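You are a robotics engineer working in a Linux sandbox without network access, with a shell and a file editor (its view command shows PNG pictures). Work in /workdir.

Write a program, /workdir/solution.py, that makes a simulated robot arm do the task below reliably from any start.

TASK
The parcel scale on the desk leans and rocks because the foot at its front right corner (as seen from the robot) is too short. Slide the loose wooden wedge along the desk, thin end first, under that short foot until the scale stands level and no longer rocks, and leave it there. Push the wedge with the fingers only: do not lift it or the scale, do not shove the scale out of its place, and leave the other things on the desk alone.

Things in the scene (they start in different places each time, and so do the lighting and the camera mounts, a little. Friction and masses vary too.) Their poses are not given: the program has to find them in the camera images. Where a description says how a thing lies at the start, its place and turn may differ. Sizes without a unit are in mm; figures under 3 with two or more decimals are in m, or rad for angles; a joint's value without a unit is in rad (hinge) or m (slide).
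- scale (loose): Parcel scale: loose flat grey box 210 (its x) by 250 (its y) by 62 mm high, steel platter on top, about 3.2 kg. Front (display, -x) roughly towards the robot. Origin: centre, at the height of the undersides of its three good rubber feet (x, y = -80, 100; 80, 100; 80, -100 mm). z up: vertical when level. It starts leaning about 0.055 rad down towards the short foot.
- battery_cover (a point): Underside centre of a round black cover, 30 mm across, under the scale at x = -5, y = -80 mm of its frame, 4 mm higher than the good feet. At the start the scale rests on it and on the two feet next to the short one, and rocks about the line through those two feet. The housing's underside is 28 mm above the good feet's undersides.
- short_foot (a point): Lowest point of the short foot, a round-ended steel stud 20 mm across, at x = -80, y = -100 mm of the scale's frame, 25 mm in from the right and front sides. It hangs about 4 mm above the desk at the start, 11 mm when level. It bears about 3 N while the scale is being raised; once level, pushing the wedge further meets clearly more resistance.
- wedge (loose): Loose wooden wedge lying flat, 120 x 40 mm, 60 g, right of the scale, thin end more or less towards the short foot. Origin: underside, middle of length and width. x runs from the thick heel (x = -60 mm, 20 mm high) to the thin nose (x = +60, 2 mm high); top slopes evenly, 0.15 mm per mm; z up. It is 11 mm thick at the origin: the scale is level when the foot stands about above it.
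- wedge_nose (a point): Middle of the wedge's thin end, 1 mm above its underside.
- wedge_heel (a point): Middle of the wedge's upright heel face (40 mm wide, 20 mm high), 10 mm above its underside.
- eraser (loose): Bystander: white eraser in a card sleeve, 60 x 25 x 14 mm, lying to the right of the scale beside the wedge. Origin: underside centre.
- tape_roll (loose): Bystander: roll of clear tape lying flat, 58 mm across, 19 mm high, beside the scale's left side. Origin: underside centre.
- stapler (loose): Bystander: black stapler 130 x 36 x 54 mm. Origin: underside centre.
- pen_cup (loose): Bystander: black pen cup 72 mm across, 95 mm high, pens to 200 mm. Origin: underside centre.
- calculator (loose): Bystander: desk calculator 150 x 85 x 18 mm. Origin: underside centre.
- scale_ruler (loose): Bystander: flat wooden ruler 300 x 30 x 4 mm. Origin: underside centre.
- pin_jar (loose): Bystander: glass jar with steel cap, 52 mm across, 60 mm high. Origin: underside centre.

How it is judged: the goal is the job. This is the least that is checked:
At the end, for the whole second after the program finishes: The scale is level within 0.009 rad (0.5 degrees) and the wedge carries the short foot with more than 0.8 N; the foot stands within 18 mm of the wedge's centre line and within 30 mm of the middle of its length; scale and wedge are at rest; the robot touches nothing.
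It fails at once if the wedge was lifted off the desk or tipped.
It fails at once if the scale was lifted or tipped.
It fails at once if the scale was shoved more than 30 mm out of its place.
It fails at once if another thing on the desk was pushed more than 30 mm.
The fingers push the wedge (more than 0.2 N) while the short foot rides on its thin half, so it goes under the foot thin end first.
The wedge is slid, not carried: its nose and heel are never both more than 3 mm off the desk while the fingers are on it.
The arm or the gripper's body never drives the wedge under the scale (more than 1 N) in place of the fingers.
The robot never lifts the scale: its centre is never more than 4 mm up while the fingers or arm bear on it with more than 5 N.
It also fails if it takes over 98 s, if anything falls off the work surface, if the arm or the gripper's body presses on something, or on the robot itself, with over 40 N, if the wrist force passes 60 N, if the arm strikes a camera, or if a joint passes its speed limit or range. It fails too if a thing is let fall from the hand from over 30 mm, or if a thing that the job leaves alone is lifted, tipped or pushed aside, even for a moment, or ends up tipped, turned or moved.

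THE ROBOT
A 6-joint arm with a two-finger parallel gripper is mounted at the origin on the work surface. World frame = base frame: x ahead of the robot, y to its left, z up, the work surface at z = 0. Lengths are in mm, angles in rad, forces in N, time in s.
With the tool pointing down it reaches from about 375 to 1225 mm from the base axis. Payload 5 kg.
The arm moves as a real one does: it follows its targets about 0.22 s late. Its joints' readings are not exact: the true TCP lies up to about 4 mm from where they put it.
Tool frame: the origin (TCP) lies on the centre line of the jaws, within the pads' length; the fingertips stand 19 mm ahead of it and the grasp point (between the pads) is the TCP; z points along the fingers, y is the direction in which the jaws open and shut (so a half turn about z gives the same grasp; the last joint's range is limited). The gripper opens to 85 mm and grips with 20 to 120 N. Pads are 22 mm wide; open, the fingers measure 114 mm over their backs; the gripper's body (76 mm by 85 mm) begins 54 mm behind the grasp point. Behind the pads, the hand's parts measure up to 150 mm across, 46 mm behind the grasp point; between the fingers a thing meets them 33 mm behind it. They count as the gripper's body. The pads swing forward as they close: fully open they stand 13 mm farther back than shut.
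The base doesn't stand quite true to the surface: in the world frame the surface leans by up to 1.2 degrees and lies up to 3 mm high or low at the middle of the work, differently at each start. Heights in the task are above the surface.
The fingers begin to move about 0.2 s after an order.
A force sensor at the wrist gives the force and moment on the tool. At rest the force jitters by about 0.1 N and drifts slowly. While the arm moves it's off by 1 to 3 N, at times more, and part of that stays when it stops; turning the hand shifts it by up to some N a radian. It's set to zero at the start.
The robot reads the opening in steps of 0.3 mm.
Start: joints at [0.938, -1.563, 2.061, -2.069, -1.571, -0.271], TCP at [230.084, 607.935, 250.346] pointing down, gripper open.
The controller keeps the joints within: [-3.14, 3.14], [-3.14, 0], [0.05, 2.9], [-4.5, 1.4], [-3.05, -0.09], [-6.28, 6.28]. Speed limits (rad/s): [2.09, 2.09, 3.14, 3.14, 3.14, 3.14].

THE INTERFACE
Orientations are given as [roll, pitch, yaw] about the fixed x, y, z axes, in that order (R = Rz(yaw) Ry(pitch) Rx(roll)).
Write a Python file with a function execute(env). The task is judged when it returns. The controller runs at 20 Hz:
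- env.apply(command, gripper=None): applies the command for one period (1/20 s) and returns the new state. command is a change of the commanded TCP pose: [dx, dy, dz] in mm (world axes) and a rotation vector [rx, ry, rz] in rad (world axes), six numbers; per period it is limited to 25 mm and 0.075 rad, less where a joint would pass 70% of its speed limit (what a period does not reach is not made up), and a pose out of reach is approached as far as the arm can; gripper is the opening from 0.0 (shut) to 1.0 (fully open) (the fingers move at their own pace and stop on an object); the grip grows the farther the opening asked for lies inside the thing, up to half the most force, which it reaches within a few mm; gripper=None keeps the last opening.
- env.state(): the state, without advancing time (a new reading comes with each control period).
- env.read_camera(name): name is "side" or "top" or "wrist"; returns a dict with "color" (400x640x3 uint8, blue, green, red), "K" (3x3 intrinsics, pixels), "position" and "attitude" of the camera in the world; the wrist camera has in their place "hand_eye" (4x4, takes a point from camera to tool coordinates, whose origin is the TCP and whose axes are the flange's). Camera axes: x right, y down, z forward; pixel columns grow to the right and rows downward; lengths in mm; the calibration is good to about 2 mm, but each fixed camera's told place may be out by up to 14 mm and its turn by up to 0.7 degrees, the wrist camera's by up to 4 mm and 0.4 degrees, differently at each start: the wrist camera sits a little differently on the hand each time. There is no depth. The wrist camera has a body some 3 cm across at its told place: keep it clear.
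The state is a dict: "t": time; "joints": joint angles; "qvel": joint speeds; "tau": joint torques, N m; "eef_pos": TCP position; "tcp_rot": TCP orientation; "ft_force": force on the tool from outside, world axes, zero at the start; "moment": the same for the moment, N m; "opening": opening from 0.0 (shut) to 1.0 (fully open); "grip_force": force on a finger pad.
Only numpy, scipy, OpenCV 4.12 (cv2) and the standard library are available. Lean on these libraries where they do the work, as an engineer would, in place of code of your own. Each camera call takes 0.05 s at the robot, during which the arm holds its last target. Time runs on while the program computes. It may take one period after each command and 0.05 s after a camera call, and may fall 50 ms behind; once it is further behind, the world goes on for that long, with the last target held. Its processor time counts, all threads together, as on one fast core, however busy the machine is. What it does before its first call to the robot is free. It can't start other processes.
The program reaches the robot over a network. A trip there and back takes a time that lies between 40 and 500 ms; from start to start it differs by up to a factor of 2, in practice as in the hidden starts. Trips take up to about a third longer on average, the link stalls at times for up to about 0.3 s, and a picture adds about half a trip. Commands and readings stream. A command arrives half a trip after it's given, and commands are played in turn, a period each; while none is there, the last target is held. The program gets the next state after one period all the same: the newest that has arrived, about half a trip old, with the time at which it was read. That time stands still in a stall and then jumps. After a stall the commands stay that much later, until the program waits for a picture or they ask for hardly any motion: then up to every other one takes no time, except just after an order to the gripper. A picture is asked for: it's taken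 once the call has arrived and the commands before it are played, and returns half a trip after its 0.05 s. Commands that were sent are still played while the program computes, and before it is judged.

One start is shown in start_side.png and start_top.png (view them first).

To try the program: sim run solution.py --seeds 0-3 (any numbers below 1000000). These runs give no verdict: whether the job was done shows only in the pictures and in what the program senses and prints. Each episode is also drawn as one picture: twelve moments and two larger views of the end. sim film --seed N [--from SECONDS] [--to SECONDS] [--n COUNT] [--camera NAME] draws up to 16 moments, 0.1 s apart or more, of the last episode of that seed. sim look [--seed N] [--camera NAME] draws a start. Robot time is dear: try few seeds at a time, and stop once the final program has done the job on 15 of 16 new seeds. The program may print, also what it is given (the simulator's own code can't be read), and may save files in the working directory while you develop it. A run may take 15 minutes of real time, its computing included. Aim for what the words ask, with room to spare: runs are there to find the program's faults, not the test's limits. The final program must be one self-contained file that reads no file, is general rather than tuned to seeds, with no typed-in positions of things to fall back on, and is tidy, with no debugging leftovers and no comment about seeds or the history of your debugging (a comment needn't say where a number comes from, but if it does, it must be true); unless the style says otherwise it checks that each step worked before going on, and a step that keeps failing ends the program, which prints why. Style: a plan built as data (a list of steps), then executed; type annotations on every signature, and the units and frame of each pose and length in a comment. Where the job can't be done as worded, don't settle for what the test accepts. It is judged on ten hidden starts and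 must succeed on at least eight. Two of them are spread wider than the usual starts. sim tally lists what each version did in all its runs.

```bash
cd /workdir; ls -la; sim --help; nproc; python3 -V
```

View /workdir/start_side.png

View /workdir/start_top.png

```text
total 668
drwxr-xr-x  3 agent agent   4096 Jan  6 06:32 .
drwxr-xr-x 23 root  root    4096 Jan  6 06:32 ..
drwxr-xr-x  2 agent agent   4096 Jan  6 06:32 pics
-rw-r--r--  1 agent agent 347577 Jan  1  1970 start_side.png
-rw-r--r--  1 agent agent 319547 Jan  1  1970 start_top.png
usage: sim [-h] {run,look,film,tally} ...

positional arguments:
  {run,look,film,tally}

options:
  -h, --help            show this help message and exit
4
Python 3.13.15
```

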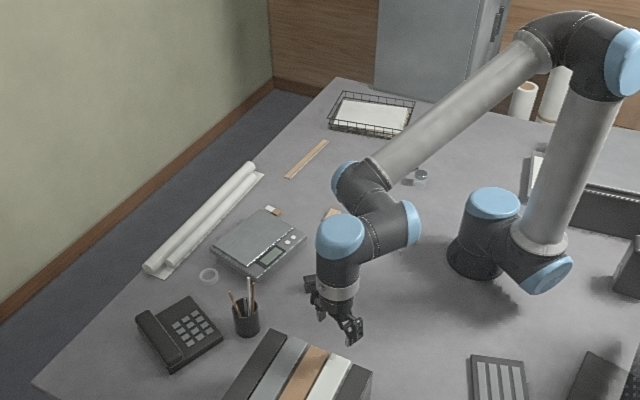

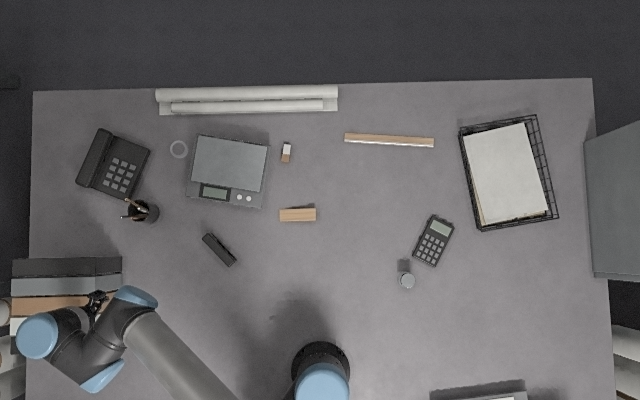

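```bash
cd /workdir; for c in run look film tally; do sim $c --help; done; ls pics; for s in 0 1 2 3 4 5; do sim look --seed $s --camera top; done; sim look --seed 0 --camera wrist; ls pics
```

```text
usage: sim run [-h] [--seeds SEEDS] [--film] program

positional arguments:
  program

options:
  -h, --help     show this help message and exit
  --seeds SEEDS
  --film
usage: sim look [-h] [--seed SEED] [--camera CAMERA]

options:
  -h, --help       show this help message and exit
  --seed SEED
  --camera CAMERA
usage: sim film [-h] [--seed SEED] [--from START] [--to STOP] [--n N]
                [--camera CAMERA]

options:
  -h, --help       show this help message and exit
  --seed SEED
  --from START
  --to STOP
  --n N
  --camera CAMERA
usage: sim tally [-h] [program]

positional arguments:
  program

options:
  -h, --help  show this help message and exit
picture: /workdir/pics/look_1.png
picture: /workdir/pics/look_2.png
picture: /workdir/pics/look_3.png
picture: /workdir/pics/look_4.png
picture: /workdir/pics/look_5.png
picture: /workdir/pics/look_6.png
picture: /workdir/pics/look_7.png
look_1.png
look_2.png
look_3.png
look_4.png
look_5.png
look_6.png
look_7.png
```

```bash
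cd /workdir; python3 -c "
import cv2,numpy as np
I=[cv2.imread(f'pics/look_{i}.png') for i in range(1,8)]
print([i.shape for i in I])
cv2.imwrite('m.png',np.vstack([np.hstack(I[0:2]),np.hstack(I[2:4]),np.hstack(I[4:6])]))"
```

View /workdir/m.png

View /workdir/pics/look_7.png

```text
[(400, 640, 3), (400, 640, 3), (400, 640, 3), (400, 640, 3), (400, 640, 3), (400, 640, 3), (400, 640, 3)]
```

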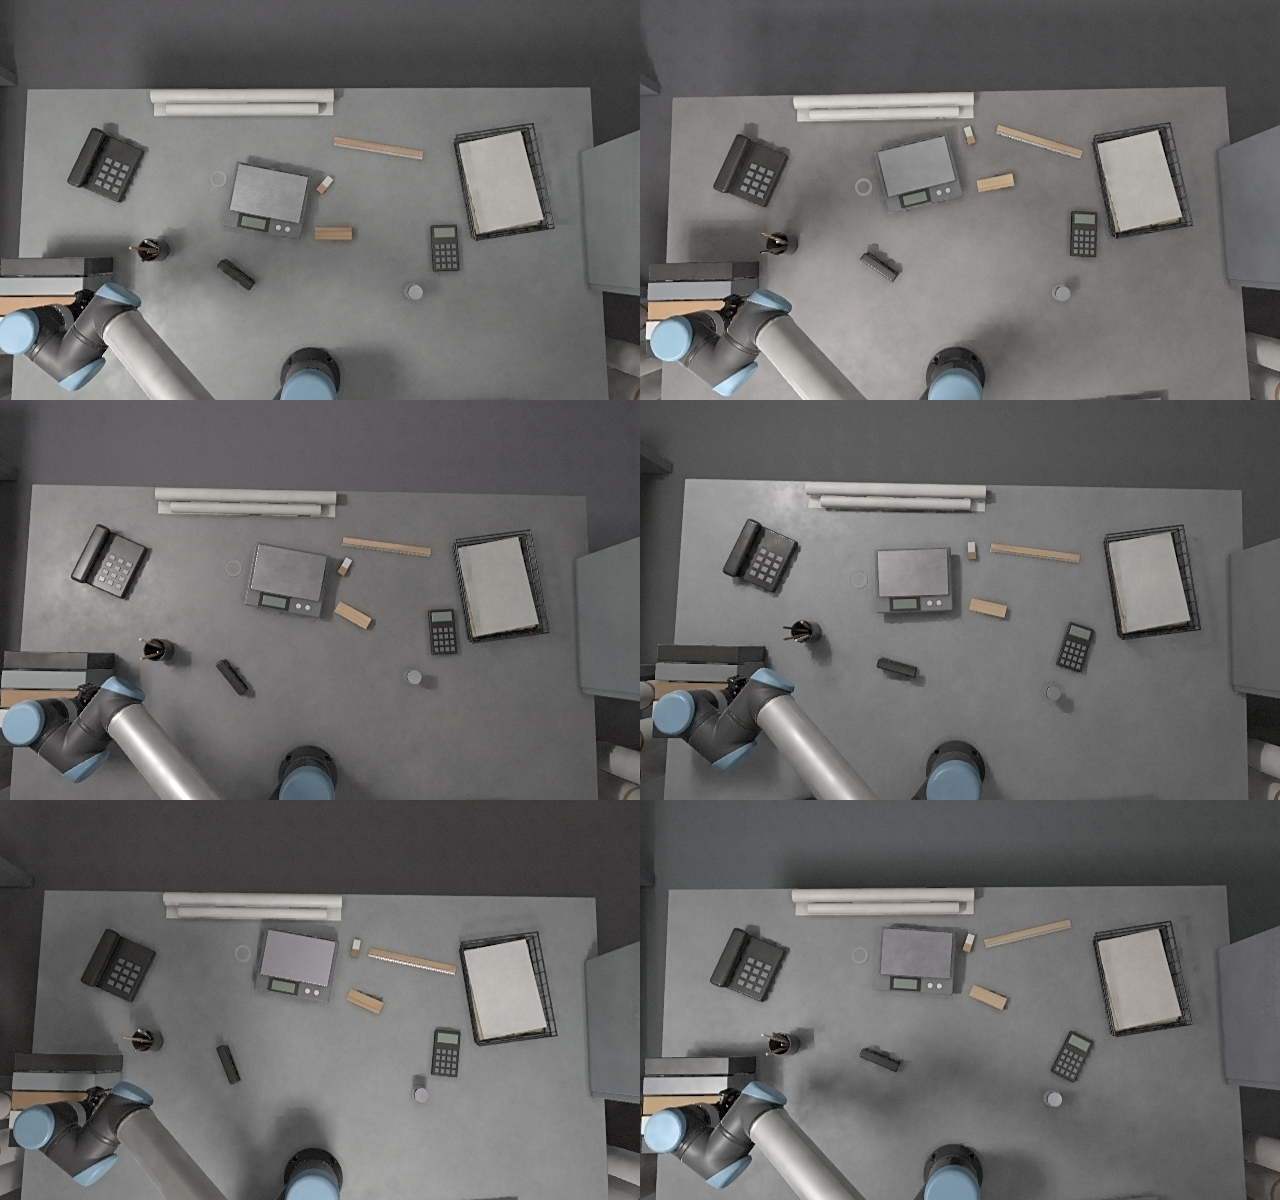

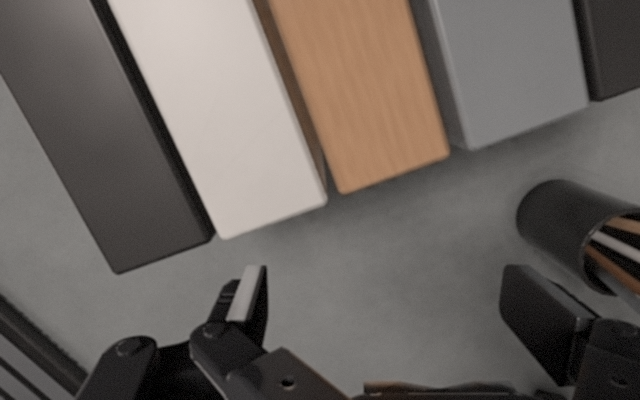

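```bash
cd /workdir; mkdir -p dev data; cat > dev/e0.py <<'E'
import numpy as np, pickle
np.set_printoptions(precision=4,suppress=True)
def execute(env):
    print(env.state())
    for n in ('top','side','wrist'):
        c=env.read_camera(n); print(n,{k:v for k,v in c.items() if k!='color'}, env.state()['t'])
E
sim run dev/e0.py --seeds 0; sim tally
```

```text
seed 0: ran (1.91 s)
  peaks (forces smoothed over 0.04 s; joint_speed as a share of its limit): {'wrist_N': 0.03, 'joint_speed': 0.0}
  printed:
    {'t': 0.0, 'joints': array([ 0.938 , -1.5633,  2.0612, -2.0688, -1.5708, -0.271 ]), 'qvel': array([ 0.0005, -0.0002, -0.0003, -0.001 ,  0.0003, -0.0003]), 'tau': array([  0.0203, -43.0639, -41.159 ,  -4.1372,  -0.013 ,   0.0198]), 'eef_pos': array([230.0833, 607.9232, 250.3374]), 'tcp_rot': array([ 3.1416, -0.0001,  1.209 ]), 'ft_force': array([0., 0., 0.]), 'moment': array([-0.    , -0.0005,  0.0003]), 'grip_force': 0.0, 'opening': 0.9985011709601873}
    top {'K': array([[490.0485,   0.    , 313.5157],
           [  0.    , 490.0485, 206.6792],
           [  0.    ,   0.    ,   1.    ]]), 'position': array([ 405.8573,  -26.8736, 1613.2331]), 'attitude': array([-3.0504,  0.0107, -1.5838])} 0.1417
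    side {'K': array([[512.2392,   0.    , 326.6823],
           [  0.    , 512.2392, 199.497 ],
           [  0.    ,   0.    ,   1.    ]]), 'position': array([ -37.6609, 1209.5502, 1216.5841]), 'attitude': array([-2.2943, -0.014 , -2.6844])} 0.375
    wrist {'K': array([[387.038 ,   0.    , 314.9878],
           [  0.    , 387.038 , 198.7093],
           [  0.    ,   0.    ,   1.    ]]), 'hand_eye': array([[  -0.0001,   -0.9649,   -0.2627,   66.5942],
           [   1.    ,    0.0001,   -0.0006,  -24.2034],
           [   0.0006,   -0.2627,    0.9649, -124.9932],
           [   0.    ,    0.    ,    0.    ,    1.    ]])} 0.5583
1 run
version 1, dev/e0.py: 1 runs, on seeds 0; peak wrist force 0 N, highest fall 0 mm, largest shift of a thing to be left alone 0 mm
The program as it stands hasn't run.
```

```bash
cd /workdir; cat > dev/e1.py <<'E'
import numpy as np, pickle, cv2, time
from scipy.spatial.transform import Rotation as Rot
np.set_printoptions(precision=3,suppress=True)
def down(yaw,tilt=0): return Rot.from_euler('z',yaw)*Rot.from_euler('y',-tilt)*Rot.from_euler('x',np.pi)
def execute(env):
    s=env.state(); cur=[s['eef_pos'].copy(),Rot.from_euler('xyz',s['tcp_rot'])]
    log=[];shots=[]
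    def ap(c,g=None):
        s=env.apply(c,g); log.append((cur[0].copy(),s)); return s
    def move(p,R,v=250,w=0.8,g=None):
        d=np.array(p)-cur[0]; r=(R*cur[1].inv()).as_rotvec()
        n=int(max(np.linalg.norm(d)/v,np.linalg.norm(r)/w,0.3)*1.5*20)+1
        u=np.linspace(0,1,n+1); u=u*u*(3-2*u)
        for k in np.diff(u):
            cur[0]=cur[0]+d*k; ap(np.r_[d*k,r*k],g)
        cur[1]=R
    def shot(n='wrist'):
        for _ in range(14): ap(np.zeros(6))
        c=env.read_camera(n); c['state']=ap(np.zeros(6)); c['name']=n; shots.append(c); print(n,c['state']['t'],c['state']['eef_pos']-cur[0],c['state']['ft_force']); return c
    c=env.read_camera('top'); c['name']='top'; shots.append(c)
    lab=cv2.cvtColor(c['color'],cv2.COLOR_BGR2LAB).astype(float)
    m=(lab[...,2]-np.median(lab[...,2])>10).astype(np.uint8)
    R=Rot.from_euler('xyz',c['attitude']).as_matrix()
    for k in cv2.findContours(m,cv2.RETR_EXTERNAL,cv2.CHAIN_APPROX_NONE)[0]:
        r=np.c_[k[:,0],np.ones(len(k))]@np.linalg.inv(c['K']).T@R.T
        P=c['position']+r*((10-c['position'][2])/r[:,2:])
        ce,sz,a=cv2.minAreaRect(P[:,:2].astype(np.float32))
        if 100<max(sz)<140 and 28<min(sz)<55: w=np.array(ce); print(ce,sz,a)
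    move(cur[0]+[0,0,100],cur[1],g=0.25)
    move([w[0],w[1]+100,330],down(np.pi/2)); shot()
    move([w[0],w[1]+20,200],down(np.pi/2)); shot()
    move([w[0],w[1]-60,150],down(np.pi/2,0.4)); shot()
    move([w[0],w[1]-90,70],down(np.pi/2,0.5)); shot()
    move([w[0],w[1]-90,70],down(np.pi/2,0.15)); shot()
    move([w[0],w[1]+60,200],down(0.0)); shot(); shot('side')
    pickle.dump((shots,log),open(f'/workdir/data/e1_{int(w[0])}_{int(w[1])}.pkl','wb'))
E
sim run dev/e1.py --seeds 0; ls data
```

```text
seed 0: ran (18.77 s, 0.06 s of it while the program computed)
  peaks (forces smoothed over 0.04 s; joint_speed as a share of its limit): {'wrist_N': 1.3, 'joint_speed': 0.31}
  printed:
    (465.43597412109375, -74.19161224365234) (111.15254211425781, 32.66497802734375) 89.22361755371094
    wrist 5.625 [-0.004  0.018 -0.005] [-0.44   0.193 -0.024]
    wrist 7.525 [-0.008  0.01   0.008] [-0.253  0.2   -0.103]
    wrist 9.2583 [0.003 0.011 0.014] [-0.463  0.045  0.206]
    wrist 10.775 [0.006 0.023 0.019] [-0.201  0.154  0.289]
    wrist 12.425 [0.    0.023 0.001] [ 0.033  0.247 -0.295]
    wrist 16.4 [-0.002  0.013  0.005] [ 0.176 -0.148 -0.189]
    side 17.375 [-0.003  0.01   0.017] [ 0.35  -0.139 -0.161]
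seed 0 drawn, picture: /workdir/pics/film_2_0.png
1 run
e1_465_-74.pkl
```

```bash
cd /workdir; python3 -c "
import cv2,numpy as np,pickle
s,l=pickle.load(open('data/e1_465_-74.pkl','rb'))
I=[c['color'] for c in s[1:]]
cv2.imwrite('m.png',np.vstack([np.hstack(I[0:2]),np.hstack(I[2:4]),np.hstack(I[4:6])]))"
```

View /workdir/m.png

View /workdir/pics/film_2_0.png

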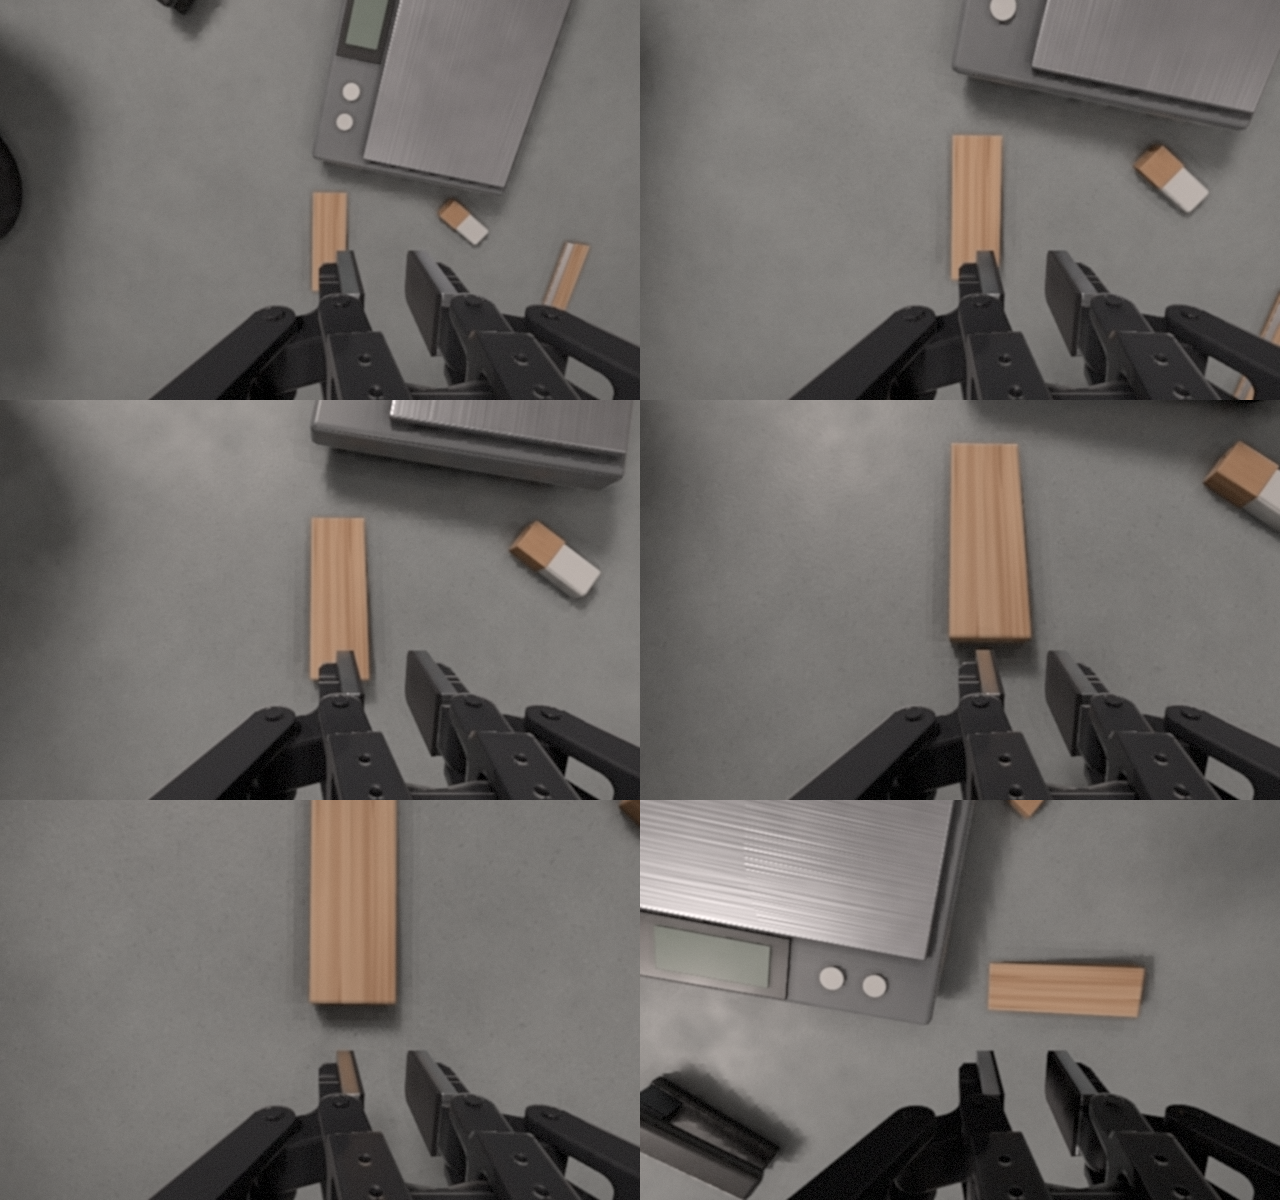

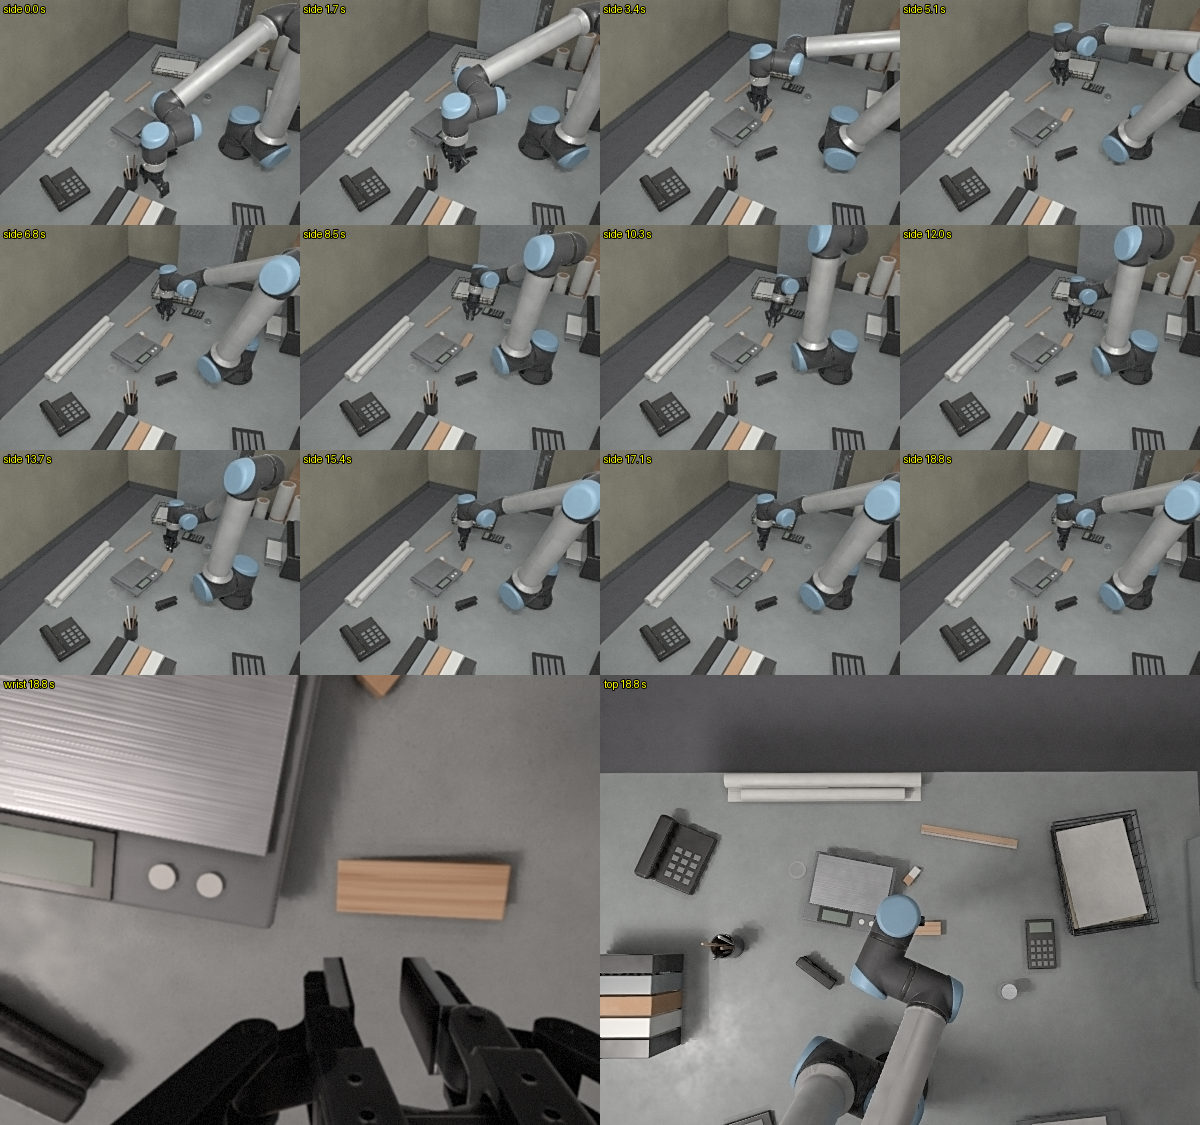

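```bash
cd /workdir; mkdir -p looks; time (for s in $(seq 0 47); do f=$(sim look --seed $s --camera top | sed 's/picture: //'); cp $f looks/top_$s.png; done); python3 -c "
import cv2,numpy as np
I=[cv2.imread(f'looks/top_{i}.png')[90:290,180:420] for i in range(48)]
cv2.imwrite('m.png',np.vstack([np.hstack(I[k:k+8]) for k in range(0,48,8)]))
import pickle
s,l=pickle.load(open('data/e1_465_-74.pkl','rb'))
a=cv2.resize(s[6]['color'][0:260,0:400],None,fx=3,fy=3,interpolation=cv2.INTER_CUBIC)
b=cv2.resize(s[3]['color'][0:120,240:640],None,fx=3,fy=3,interpolation=cv2.INTER_CUBIC)
cv2.imwrite('m2.png',np.vstack([a,b]))"
```

View /workdir/m.png

View /workdir/m2.png

```text

real	1m51.688s
user	0m1.745s
sys	0m0.738s
```

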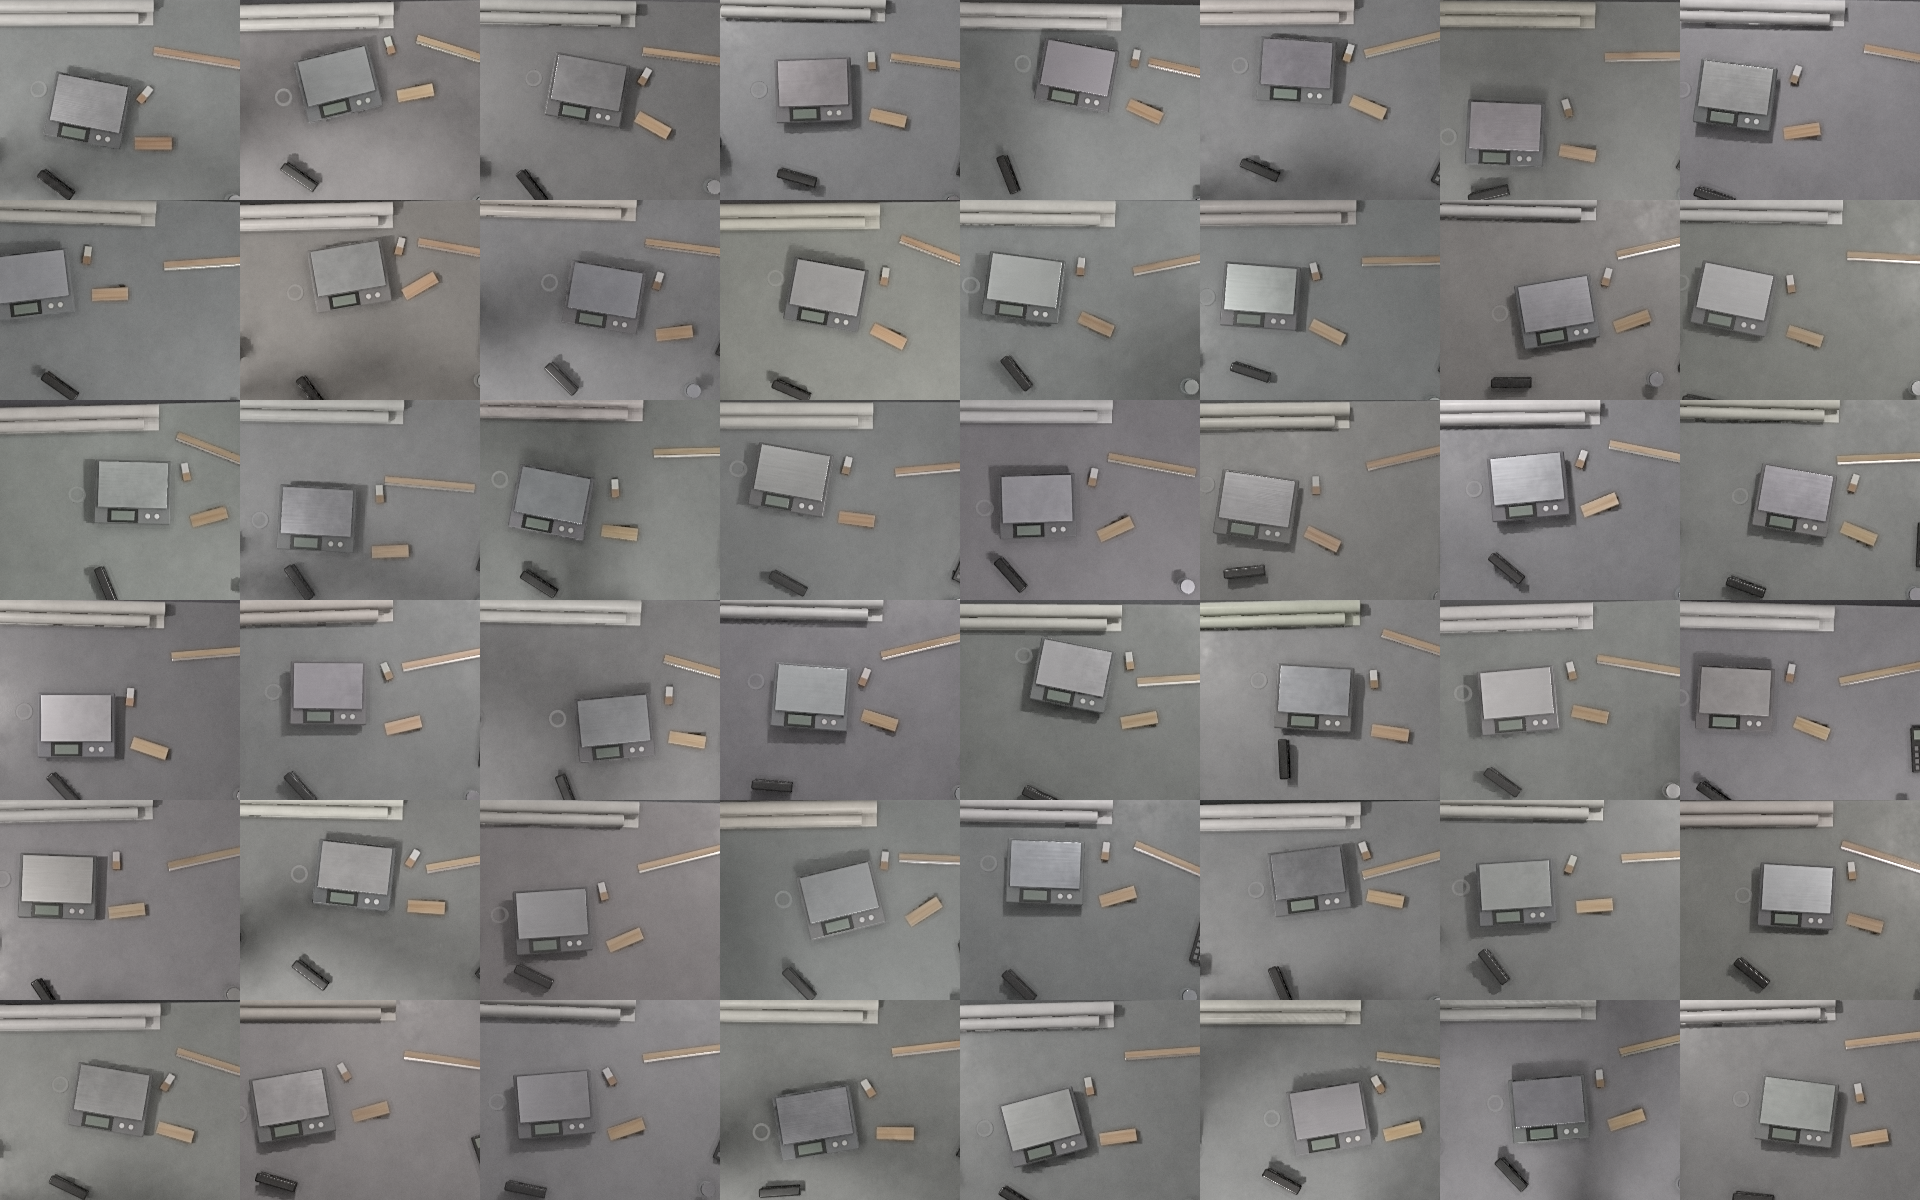

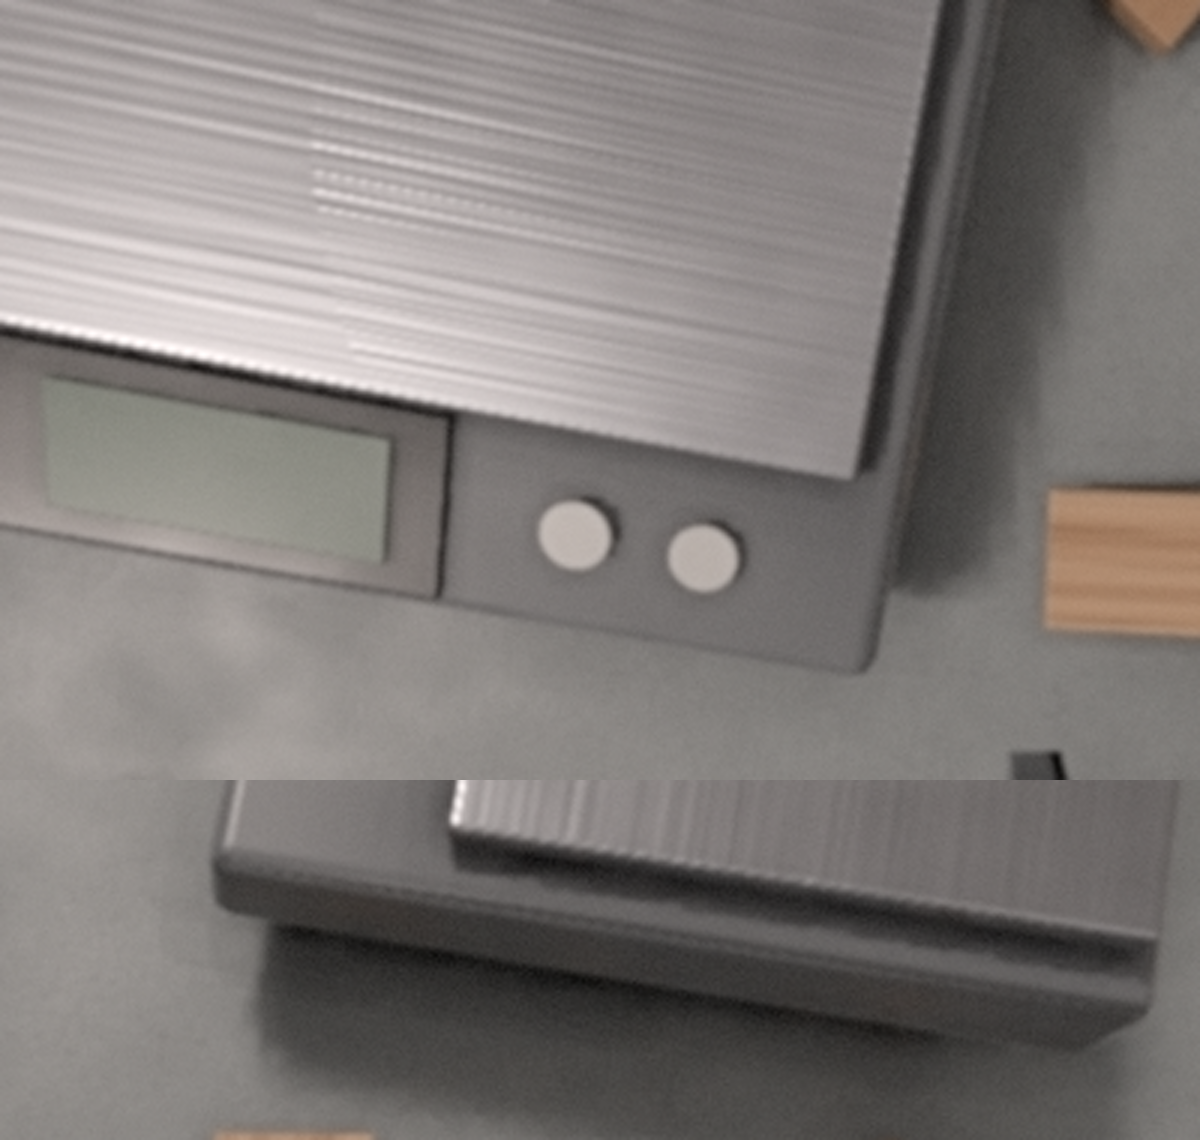

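```bash
cd /workdir; cat > dev/e2.py <<'E'
import numpy as np, pickle, cv2, time
from scipy.spatial.transform import Rotation as Rot
np.set_printoptions(precision=3,suppress=True)
def down(yaw,tilt=0): return Rot.from_euler('z',yaw)*Rot.from_euler('y',-tilt)*Rot.from_euler('x',np.pi)
def execute(env):
    s=env.state(); cur=[s['eef_pos'].copy(),Rot.from_euler('xyz',s['tcp_rot'])]
    log=[];shots=[]
    def ap(c,g=None):
        s=env.apply(c,g); log.append((cur[0].copy(),s)); return s
    def move(p,R,v=250,w=1.0,g=None):
        d=np.array(p)-cur[0]; r=(R*cur[1].inv()).as_rotvec()
        n=int(max(np.linalg.norm(d)/v,np.linalg.norm(r)/w*1.1,0.3)*1.5*20)+1
        u=np.linspace(0,1,n+1); u=u*u*(3-2*u)
        for k in np.diff(u):
            cur[0]=cur[0]+d*k; ap(np.r_[d*k,r*k],g)
        cur[1]=R
    def shot(n='wrist'):
        for _ in range(14): ap(np.zeros(6))
        c=env.read_camera(n); c['state']=ap(np.zeros(6)); c['name']=n; shots.append(c); print(n,c['state']['t'],c['state']['eef_pos']-cur[0],c['state']['ft_force']); return c
    c=env.read_camera('top'); c['name']='top'; shots.append(c)
    lab=cv2.cvtColor(c['color'],cv2.COLOR_BGR2LAB).astype(float)
    m=(lab[...,2]-np.median(lab[...,2])>10).astype(np.uint8)
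    R=Rot.from_euler('xyz',c['attitude']).as_matrix()
    for k in cv2.findContours(m,cv2.RETR_EXTERNAL,cv2.CHAIN_APPROX_NONE)[0]:
        r=np.c_[k[:,0],np.ones(len(k))]@np.linalg.inv(c['K']).T@R.T
        P=c['position']+r*((10-c['position'][2])/r[:,2:])
        ce,sz,a=cv2.minAreaRect(P[:,:2].astype(np.float32))
        if 100<max(sz)<140 and 28<min(sz)<55: w=np.array(ce); print(ce,sz,a)
    move(cur[0]+[0,0,100],cur[1],g=0.25)
    def view(t,yaw,tilt,dist):
        R=down(yaw,tilt); ray=np.array([-0.05,0,1.]); cam=np.array([66.6,-24.2,-125])
        move(np.array(t)-R.apply(cam+ray*dist),R); shot()
    view([w[0]+100,w[1]+240,50],0,0,480)
    view([w[0]+20,w[1]+90,30],0,0,320)
    view([w[0]+20,w[1]+90,30],np.pi/4,0.4,340)
    view([w[0]+20,w[1]+130,20],np.pi/2,0.9,300)
    view([w[0]+20,w[1]+90,30],np.pi/2,0.0,400)
    view([w[0]+20,w[1]+90,30],np.pi,0.0,320)
    pickle.dump((shots,log),open(f'/workdir/data/e2.pkl','wb'))
E
sim run dev/e2.py --seeds 20;python3 -c "
import cv2,numpy as np,pickle
s,l=pickle.load(open('data/e2.pkl','rb'))
I=[c['color'] for c in s[1:]]
cv2.imwrite('m.png',np.vstack([np.hstack(I[0:2]),np.hstack(I[2:4]),np.hstack(I[4:6])]))"
```

View /workdir/m.png

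```text
seed 20: ran (20.24 s, 0.07 s of it while the program computed)
  peaks (forces smoothed over 0.04 s; joint_speed as a share of its limit): {'wrist_N': 1.46, 'joint_speed': 0.41}
  printed:
    (490.8600769042969, -105.54353332519531) (39.208961486816406, 118.75092315673828) 25.570085525512695
    wrist 5.425 [-0.011  0.006 -0.005] [0.114 0.023 0.094]
    wrist 7.9333 [0.014 0.007 0.029] [0.344 0.102 0.025]
    wrist 10.3333 [-0.007  0.002 -0.011] [0.162 0.116 0.288]
    wrist 12.825 [-0.019  0.002 -0.001] [-0.597 -0.105  0.208]
    wrist 15.3 [-0.011 -0.001 -0.008] [-0.114  0.157  0.021]
    wrist 18.8417 [0.001 0.009 0.015] [-0.178 -0.58   0.319]
seed 20 drawn, picture: /workdir/pics/film_3_20.png
1 run
```

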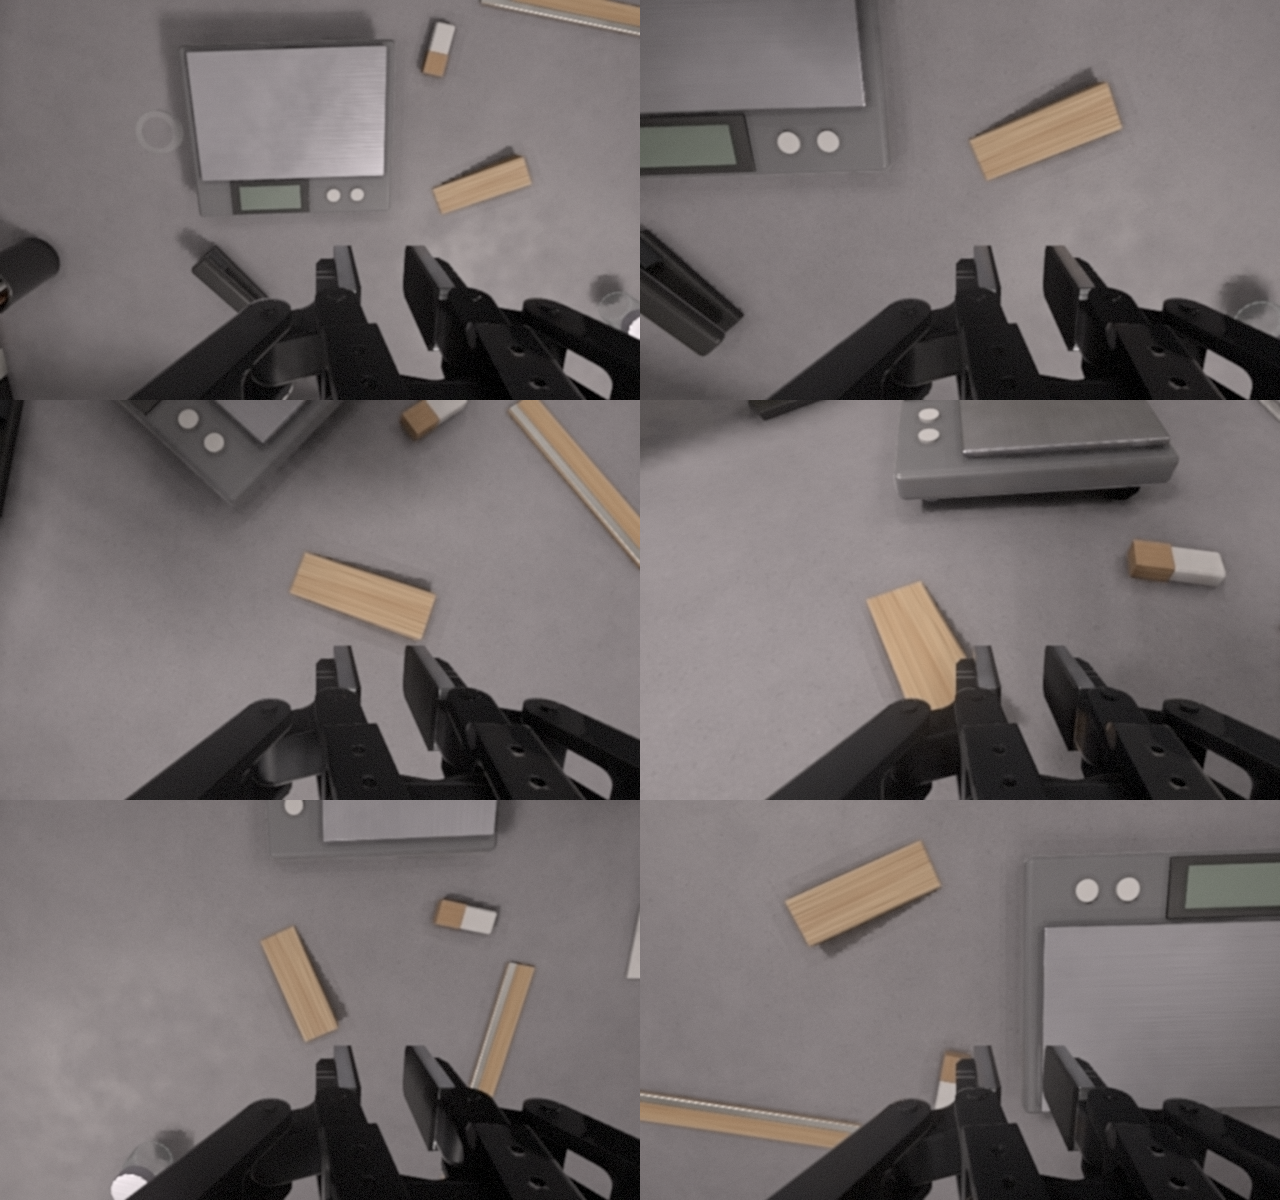

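```bash
cd /workdir; python3 -c "
import cv2,numpy as np,pickle
s,l=pickle.load(open('data/e2.pkl','rb'))
def z(i,x,y):
    a=s[i]['color'][y:y+100,x:x+100].astype(float); lo,hi=np.percentile(a,[1,90]); a=np.clip((a-lo)/(hi-lo)*220,0,255).astype('uint8')
    a=cv2.resize(a,None,fx=4,fy=4,interpolation=cv2.INTER_CUBIC); cv2.putText(a,f'{i} {x} {y}',(5,395),0,.6,(0,255,255)); return a
R=[[z(1,150,0),z(1,340,0),z(1,150,150),z(1,320,150)],[z(2,180,100),z(3,180,40),z(4,230,20),z(4,460,20)],[z(5,240,0),z(5,440,0),z(6,370,30),z(6,360,250)]]
cv2.imwrite('m.png',np.vstack([np.hstack(r) for r in R]))"
```

View /workdir/m.png

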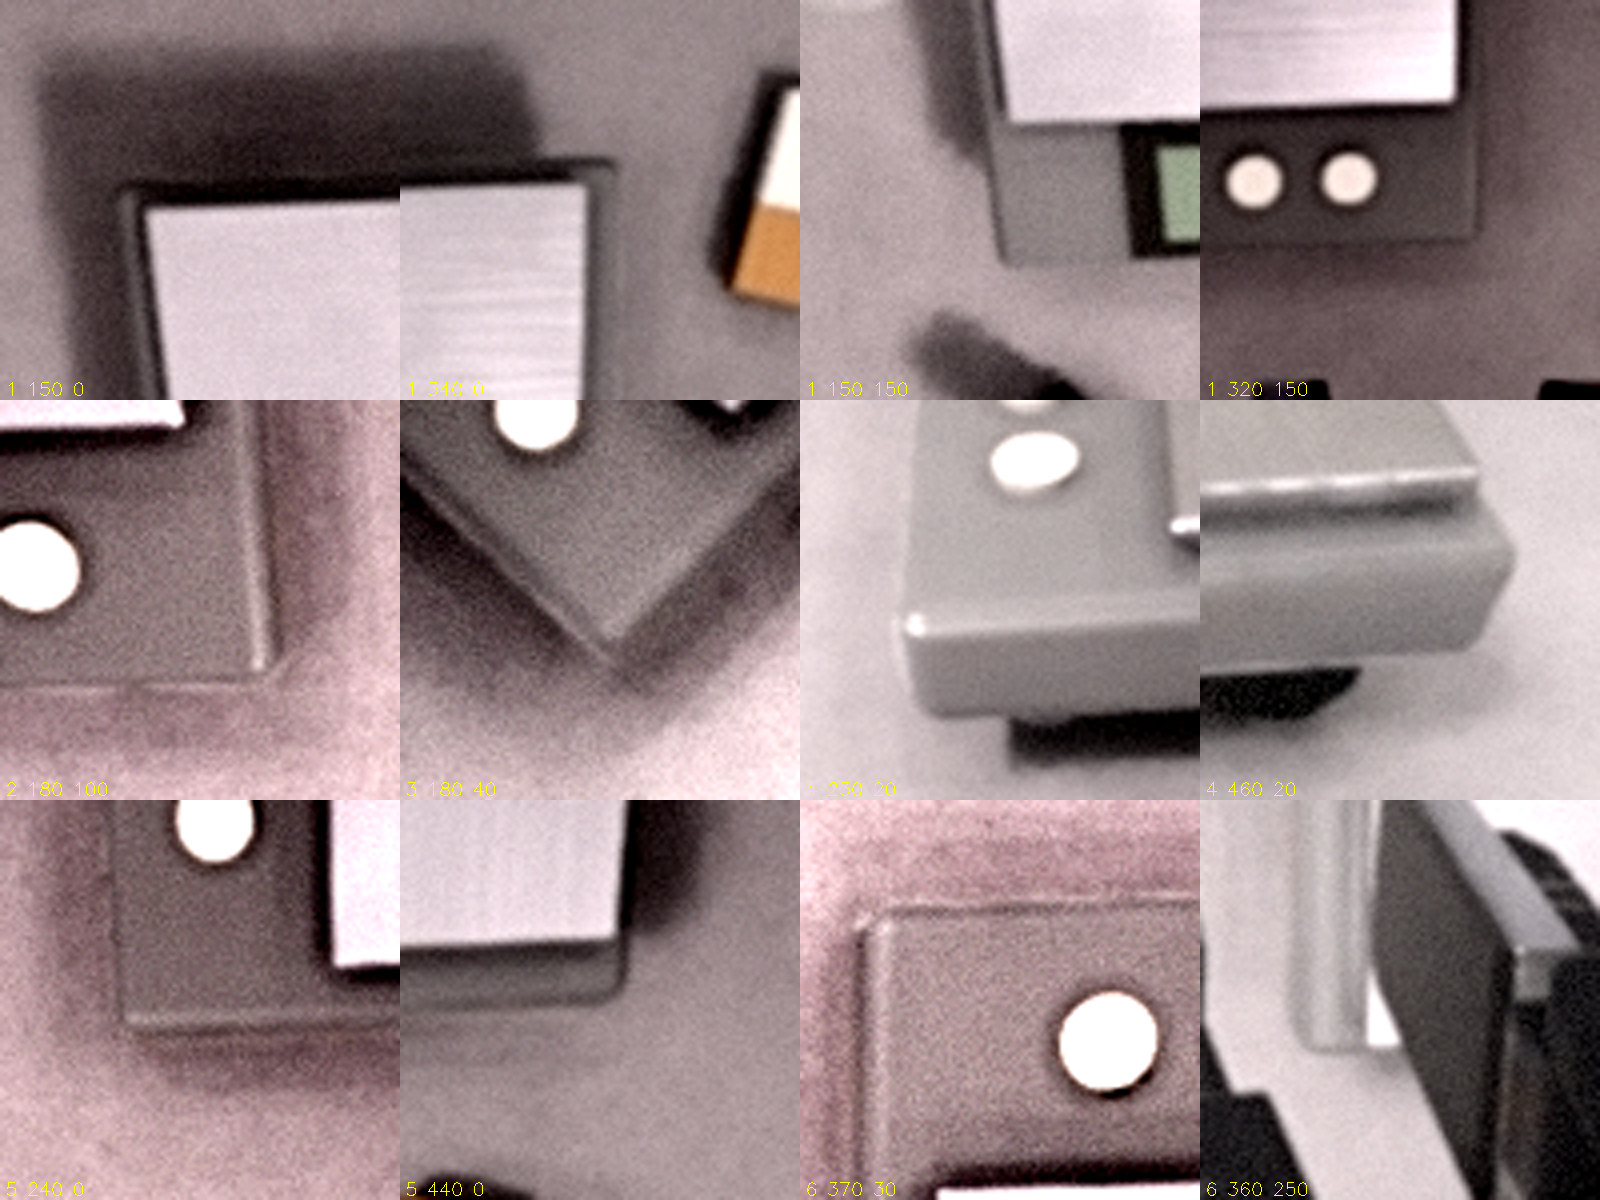

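```bash
cd /workdir; cat > dev/vision.py <<'E'
from __future__ import annotations
from dataclasses import dataclass, replace
from itertools import combinations
from typing import Any, Callable
import cv2
import numpy as np
from scipy.ndimage import gaussian_filter1d, map_coordinates, maximum_filter
from scipy.optimize import least_squares
from scipy.spatial.transform import Rotation

Array = np.ndarray
WEDGE_LENGTH, WEDGE_WIDTH = 120.0, 40.0
WEDGE_TOP = np.array([[60., 20., 2.], [-60., 20., 20.], [-60., -20., 20.], [60., -20., 2.]])
BUTTONS = np.array([[-82., -58., 56.], [-82., -85., 56.]])
BUTTON_RADIUS = 8.0
WOOD = 0.09
class StepFailed(Exception): pass

def transform(position: Array, rotation: Rotation) -> Array:
    matrix = np.eye(4)
    matrix[:3, :3], matrix[:3, 3] = rotation.as_matrix(), position
    return matrix

def carry(matrix: Array, points: Array) -> Array:
    return np.asarray(points, float) @ matrix[:3, :3].T + matrix[:3, 3]

def flat(pose: Array) -> Array:
    return transform([pose[0], pose[1], 0.0], Rotation.from_euler("z", pose[2]))

@dataclass
class View:
    image: Array
    intrinsics: Array
    pose: Array
    def project(self, points: Array) -> Array:
        rays = carry(np.linalg.inv(self.pose), points) @ self.intrinsics.T
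        return rays[..., :2] / rays[..., 2:]
    def lift(self, pixels: Array, height: float) -> Array:
        rays = np.c_[pixels, np.ones(len(pixels))] @ (self.pose[:3, :3] @ np.linalg.inv(self.intrinsics)).T
        return self.pose[:3, 3] + rays * (height - self.pose[2, 3]) / rays[:, 2:]

def woodiness(image: Array) -> Array:
    blue, _, red = cv2.split(image.astype(np.float32))
    warmth = (red - blue) / (red + blue + 40.0)
    return warmth - np.median(warmth[::4, ::4])

def find_wedges(view: View) -> list[Array]:
    mask = cv2.morphologyEx((woodiness(view.image) > WOOD).astype(np.uint8), cv2.MORPH_OPEN, np.ones((3, 3)))
    found = []
    for contour in cv2.findContours(mask, cv2.RETR_EXTERNAL, cv2.CHAIN_APPROX_SIMPLE)[0]:
        outline = view.lift(contour[:, 0], 11.0)[:, :2].astype(np.float32)
        centre, (a, b), degrees = cv2.minAreaRect(outline)
        if abs(max(a, b) - WEDGE_LENGTH) < 20 and abs(min(a, b) - WEDGE_WIDTH) < 13 and cv2.contourArea(outline) > 0.7 * a * b:
            found.append(np.array([*centre, np.radians(degrees + (90 if b > a else 0))]))
    return found

def find_buttons(view: View, wedge: Array) -> Array | None:
    reach, height = 260, BUTTONS[0, 2] - 6.0
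    grid = np.mgrid[-reach:reach, -reach:reach].transpose(1, 2, 0) + wedge[:2]
    pixels = view.project(np.dstack([grid, np.full(grid.shape[:2], height)])).astype(np.float32)
    plan = cv2.remap(view.image.min(axis=2).astype(np.float32), pixels, None, cv2.INTER_LINEAR, borderMode=cv2.BORDER_REPLICATE)
    half = 13
    radius = np.hypot(*np.mgrid[-half:half + 1, -half:half + 1])
    disc = cv2.GaussianBlur((radius <= BUTTON_RADIUS).astype(np.float32), (0, 0), 1.0)
    score = cv2.matchTemplate(plan, disc, cv2.TM_CCOEFF_NORMED)
    spots = []
    for row, column in np.argwhere((score > 0.75) & (score == maximum_filter(score, 9))):
        patch = plan[row:row + 2 * half + 1, column:column + 2 * half + 1]
        dark, bright = np.median(patch[radius > BUTTON_RADIUS + 2]), np.median(patch[radius < BUTTON_RADIUS - 2])
        if bright - dark > 15:
            weight = np.clip(2 * (patch - dark) / (bright - dark) - 0.5, 0, 1) * (radius < BUTTON_RADIUS + 3)
            centre = np.average(grid[row:row + 2 * half + 1, column:column + 2 * half + 1].reshape(-1, 2), 0, weight.ravel())
            spots.append((score[row, column], centre))
    spacing = np.linalg.norm(BUTTONS[0] - BUTTONS[1])
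    pairs = [(a[0] + b[0], a[1], b[1]) for a, b in combinations(spots, 2) if abs(np.linalg.norm(a[1] - b[1]) - spacing) < 3.5]
    if not pairs:
        return None
    best = max(pairs, key=lambda pair: pair[0])
    find_buttons.score=best[0]/2
    pair = sorted(best[1:], key=lambda spot: -np.linalg.norm(spot - wedge[:2]))
    return view.project(np.c_[pair, [height, height]])

@dataclass
class Outline:
    side: Array
    pixels: Array
    weight: Array
    def errors(self, view: View, wedge: Array) -> Array:
        corners = view.project(carry(flat(wedge), WEDGE_TOP))
        return self.weight * np.sum((self.pixels - corners[self.side]) * outward(corners)[self.side], axis=1)

def outward(corners: Array) -> Array:
    along = np.roll(corners, -1, axis=0) - corners
    return np.c_[-along[:, 1], along[:, 0]] / np.linalg.norm(along, axis=1, keepdims=True)

def trace_wedge(view: View, wedge: Array, reach: int) -> Outline:
    warmth = view.image[..., 2].astype(np.float32) - view.image[..., 0]
    wood = woodiness(view.image)
    side = np.repeat(np.arange(4), [38, 12, 38, 12])
    share = np.concatenate([np.linspace(0.08, 0.92, n) if n < 20 else np.linspace(0.03, 0.97, n) for n in (38, 12, 38, 12)])[:, None]
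    rim = WEDGE_TOP[side] * (1 - share) + WEDGE_TOP[(side + 1) % 4] * share
    start = view.project(carry(flat(wedge), rim))
    normal = outward(view.project(carry(flat(wedge), WEDGE_TOP)))[side]
    face = np.sum((view.project(carry(flat(wedge), rim * [1, 1, 0])) - start) * normal, axis=1).clip(0)
    offsets = np.arange(-reach - 4, reach + 4.1, 0.25)
    lines = start[:, None] + offsets[:, None] * normal[:, None]
    profile, is_wood = (map_coordinates(layer, [lines[..., 1], lines[..., 0]], order=1, cval=np.nan) for layer in (warmth, wood))
    fall = -gaussian_filter1d(profile, 4, axis=1, order=1)[:, 16:-16]
    fall = np.where((is_wood[:, :-32] > WOOD) & (is_wood[:, 32:] < WOOD), np.nan_to_num(fall), 0)
    best = fall.argmax(axis=1)
    seen = fall.max(axis=1) > 1.0
    pixels = lines[np.arange(len(side)), best + 16]
    return Outline(side[seen], pixels[seen], 1 / (1 + face[seen]))
E
cat > dev/model.py <<'E'
import sys; sys.path.insert(0,'dev')
from vision import *
import pickle
np.set_printoptions(precision=2,suppress=True,linewidth=150)
s,l=pickle.load(open('data/e2.pkl','rb'))
def tool(c): return transform(c['state']['eef_pos'],Rotation.from_euler('xyz',c['state']['tcp_rot']))
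V={i:View(c['color'],c['K'],tool(c)@c['hand_eye']) for i,c in enumerate(s) if i}
w=find_wedges(V[2])[0]; print(w)
if np.sin(w[2])<0: w[2]+=np.pi
B={i:find_buttons(v,w) for i,v in V.items()}; print(B)
H=[(1,1,1,180,45.75),(1,1,-1,395,39.5),(1,-1,1,200.75,216.75),(1,-1,-1,390.5,210),(2,-1,-1,250,170.5),(5,-1,-1,270.5,59.5),(5,1,-1,496,50.5),(6,-1,-1,384.25,58),(6,1,-1,384.5,313.25)]
P=[(1,1,1,186.5,52.25),(1,1,-1,386.75,46),(1,0,1,202.5,180.75),(1,0,-1,384.25,175.5),(2,0,-1,226,106.25),(5,0,-1,323.5,42),(5,1,-1,494.25,34.25)]
ax=np.array([160,-200,0.])/256.1
def unpack(p):
    he=transform(p[:3],Rotation.from_rotvec(p[3:6])); desk=transform([500,0,p[6]],Rotation.from_rotvec([p[7],p[8],0]))@transform([-500,0,0],Rotation.identity())
    return {i:replace(v,pose=np.linalg.inv(desk)@v.pose@he) for i,v in V.items()}
def res(p,show=False):
    U=unpack(p); S=flat(p[12:15])@transform([0,0,0],Rotation.from_rotvec(ax*p[15])); r=[]
    b=np.array([[p[16],p[17],p[19]],[p[16],p[18],p[19]]])
    rb=[(U[i].project(carry(S,b))-B[i]).ravel()*3 for i in U if B[i] is not None]
    rh=[U[i].project(carry(S,[105*a,125*c,p[20]]))-[u-.375,v-.375] for i,a,c,u,v in H]
    rp=[(U[i].project(carry(S,[p[21+a],p[23]*c,p[24]]))-[u-.375,v-.375])*2 for i,a,c,u,v in P]
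    rw=[O[i].errors(U[i],p[9:12])*.5 for i in U]
    if show: print(np.array(rb)/3,np.array(rh).T,np.array(rp).T/2,[(len(x),np.mean(x*2).round(2),np.std(x*2).round(2)) for x in rw],sep='\n')
    return np.concatenate(rb+rh+rp+rw+[p[:9]/[2,2,2,.004,.004,.004,3,.012,.012]])
p=np.r_[np.zeros(9),w,580,160,0,0.057,-82,-58,-85,56,50,-60,100,118,62]
for reach in (12,5,4):
    U=unpack(p); O={i:trace_wedge(U[i],p[9:12],reach) for i in U}
    p=least_squares(res,p,loss='soft_l1',x_scale='jac').x
res(p,True); np.set_printoptions(precision=4); print(p[:9],p[9:12],p[12:16],p[16:20],p[20:],sep='\n')
E
python3 dev/model.py
```

```text
[493.99 -92.85   1.97]
{1: array([[333.17, 195.11],
       [356.86, 194.31]]), 2: None, 3: None, 4: None, 5: None, 6: array([[487.64,  88.65],
       [446.63,  89.98]])}
[[-0.01  0.02 -0.03  0.07]
 [-0.01 -0.03 -0.02  0.08]]
[[-0.98 -0.18 -0.09  0.24  0.57 -0.84  0.75 -0.43 -2.31]
 [-0.2  -1.92 -0.48  0.37 -0.11  0.53  0.66 -0.61 -0.48]]
[[-0.08 -0.43 -0.4  -0.24 -0.83  0.01 -0.09]
 [ 0.36 -0.72  0.13 -0.49  0.21  0.14  0.94]]
[(100, np.float64(0.13), np.float64(0.29)), (100, np.float64(0.1), np.float64(0.47)), (100, np.float64(-0.01), np.float64(0.78)), (62, np.float64(0.24), np.float64(0.37)), (100, np.float64(0.25), np.float64(0.2)), (100, np.float64(0.25), np.float64(0.3))]
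[ 1.2153 -0.2748  2.3517  0.0033 -0.0023  0.0029  2.2733 -0.0218 -0.0073]
[493.4654 -90.2936   1.9879]
[570.8414 164.1936   0.03     0.0314]
[-79.3412 -50.2029 -80.2083  55.5658]
[ 45.6572 -53.7606  95.9367 112.9699  59.7766]
```

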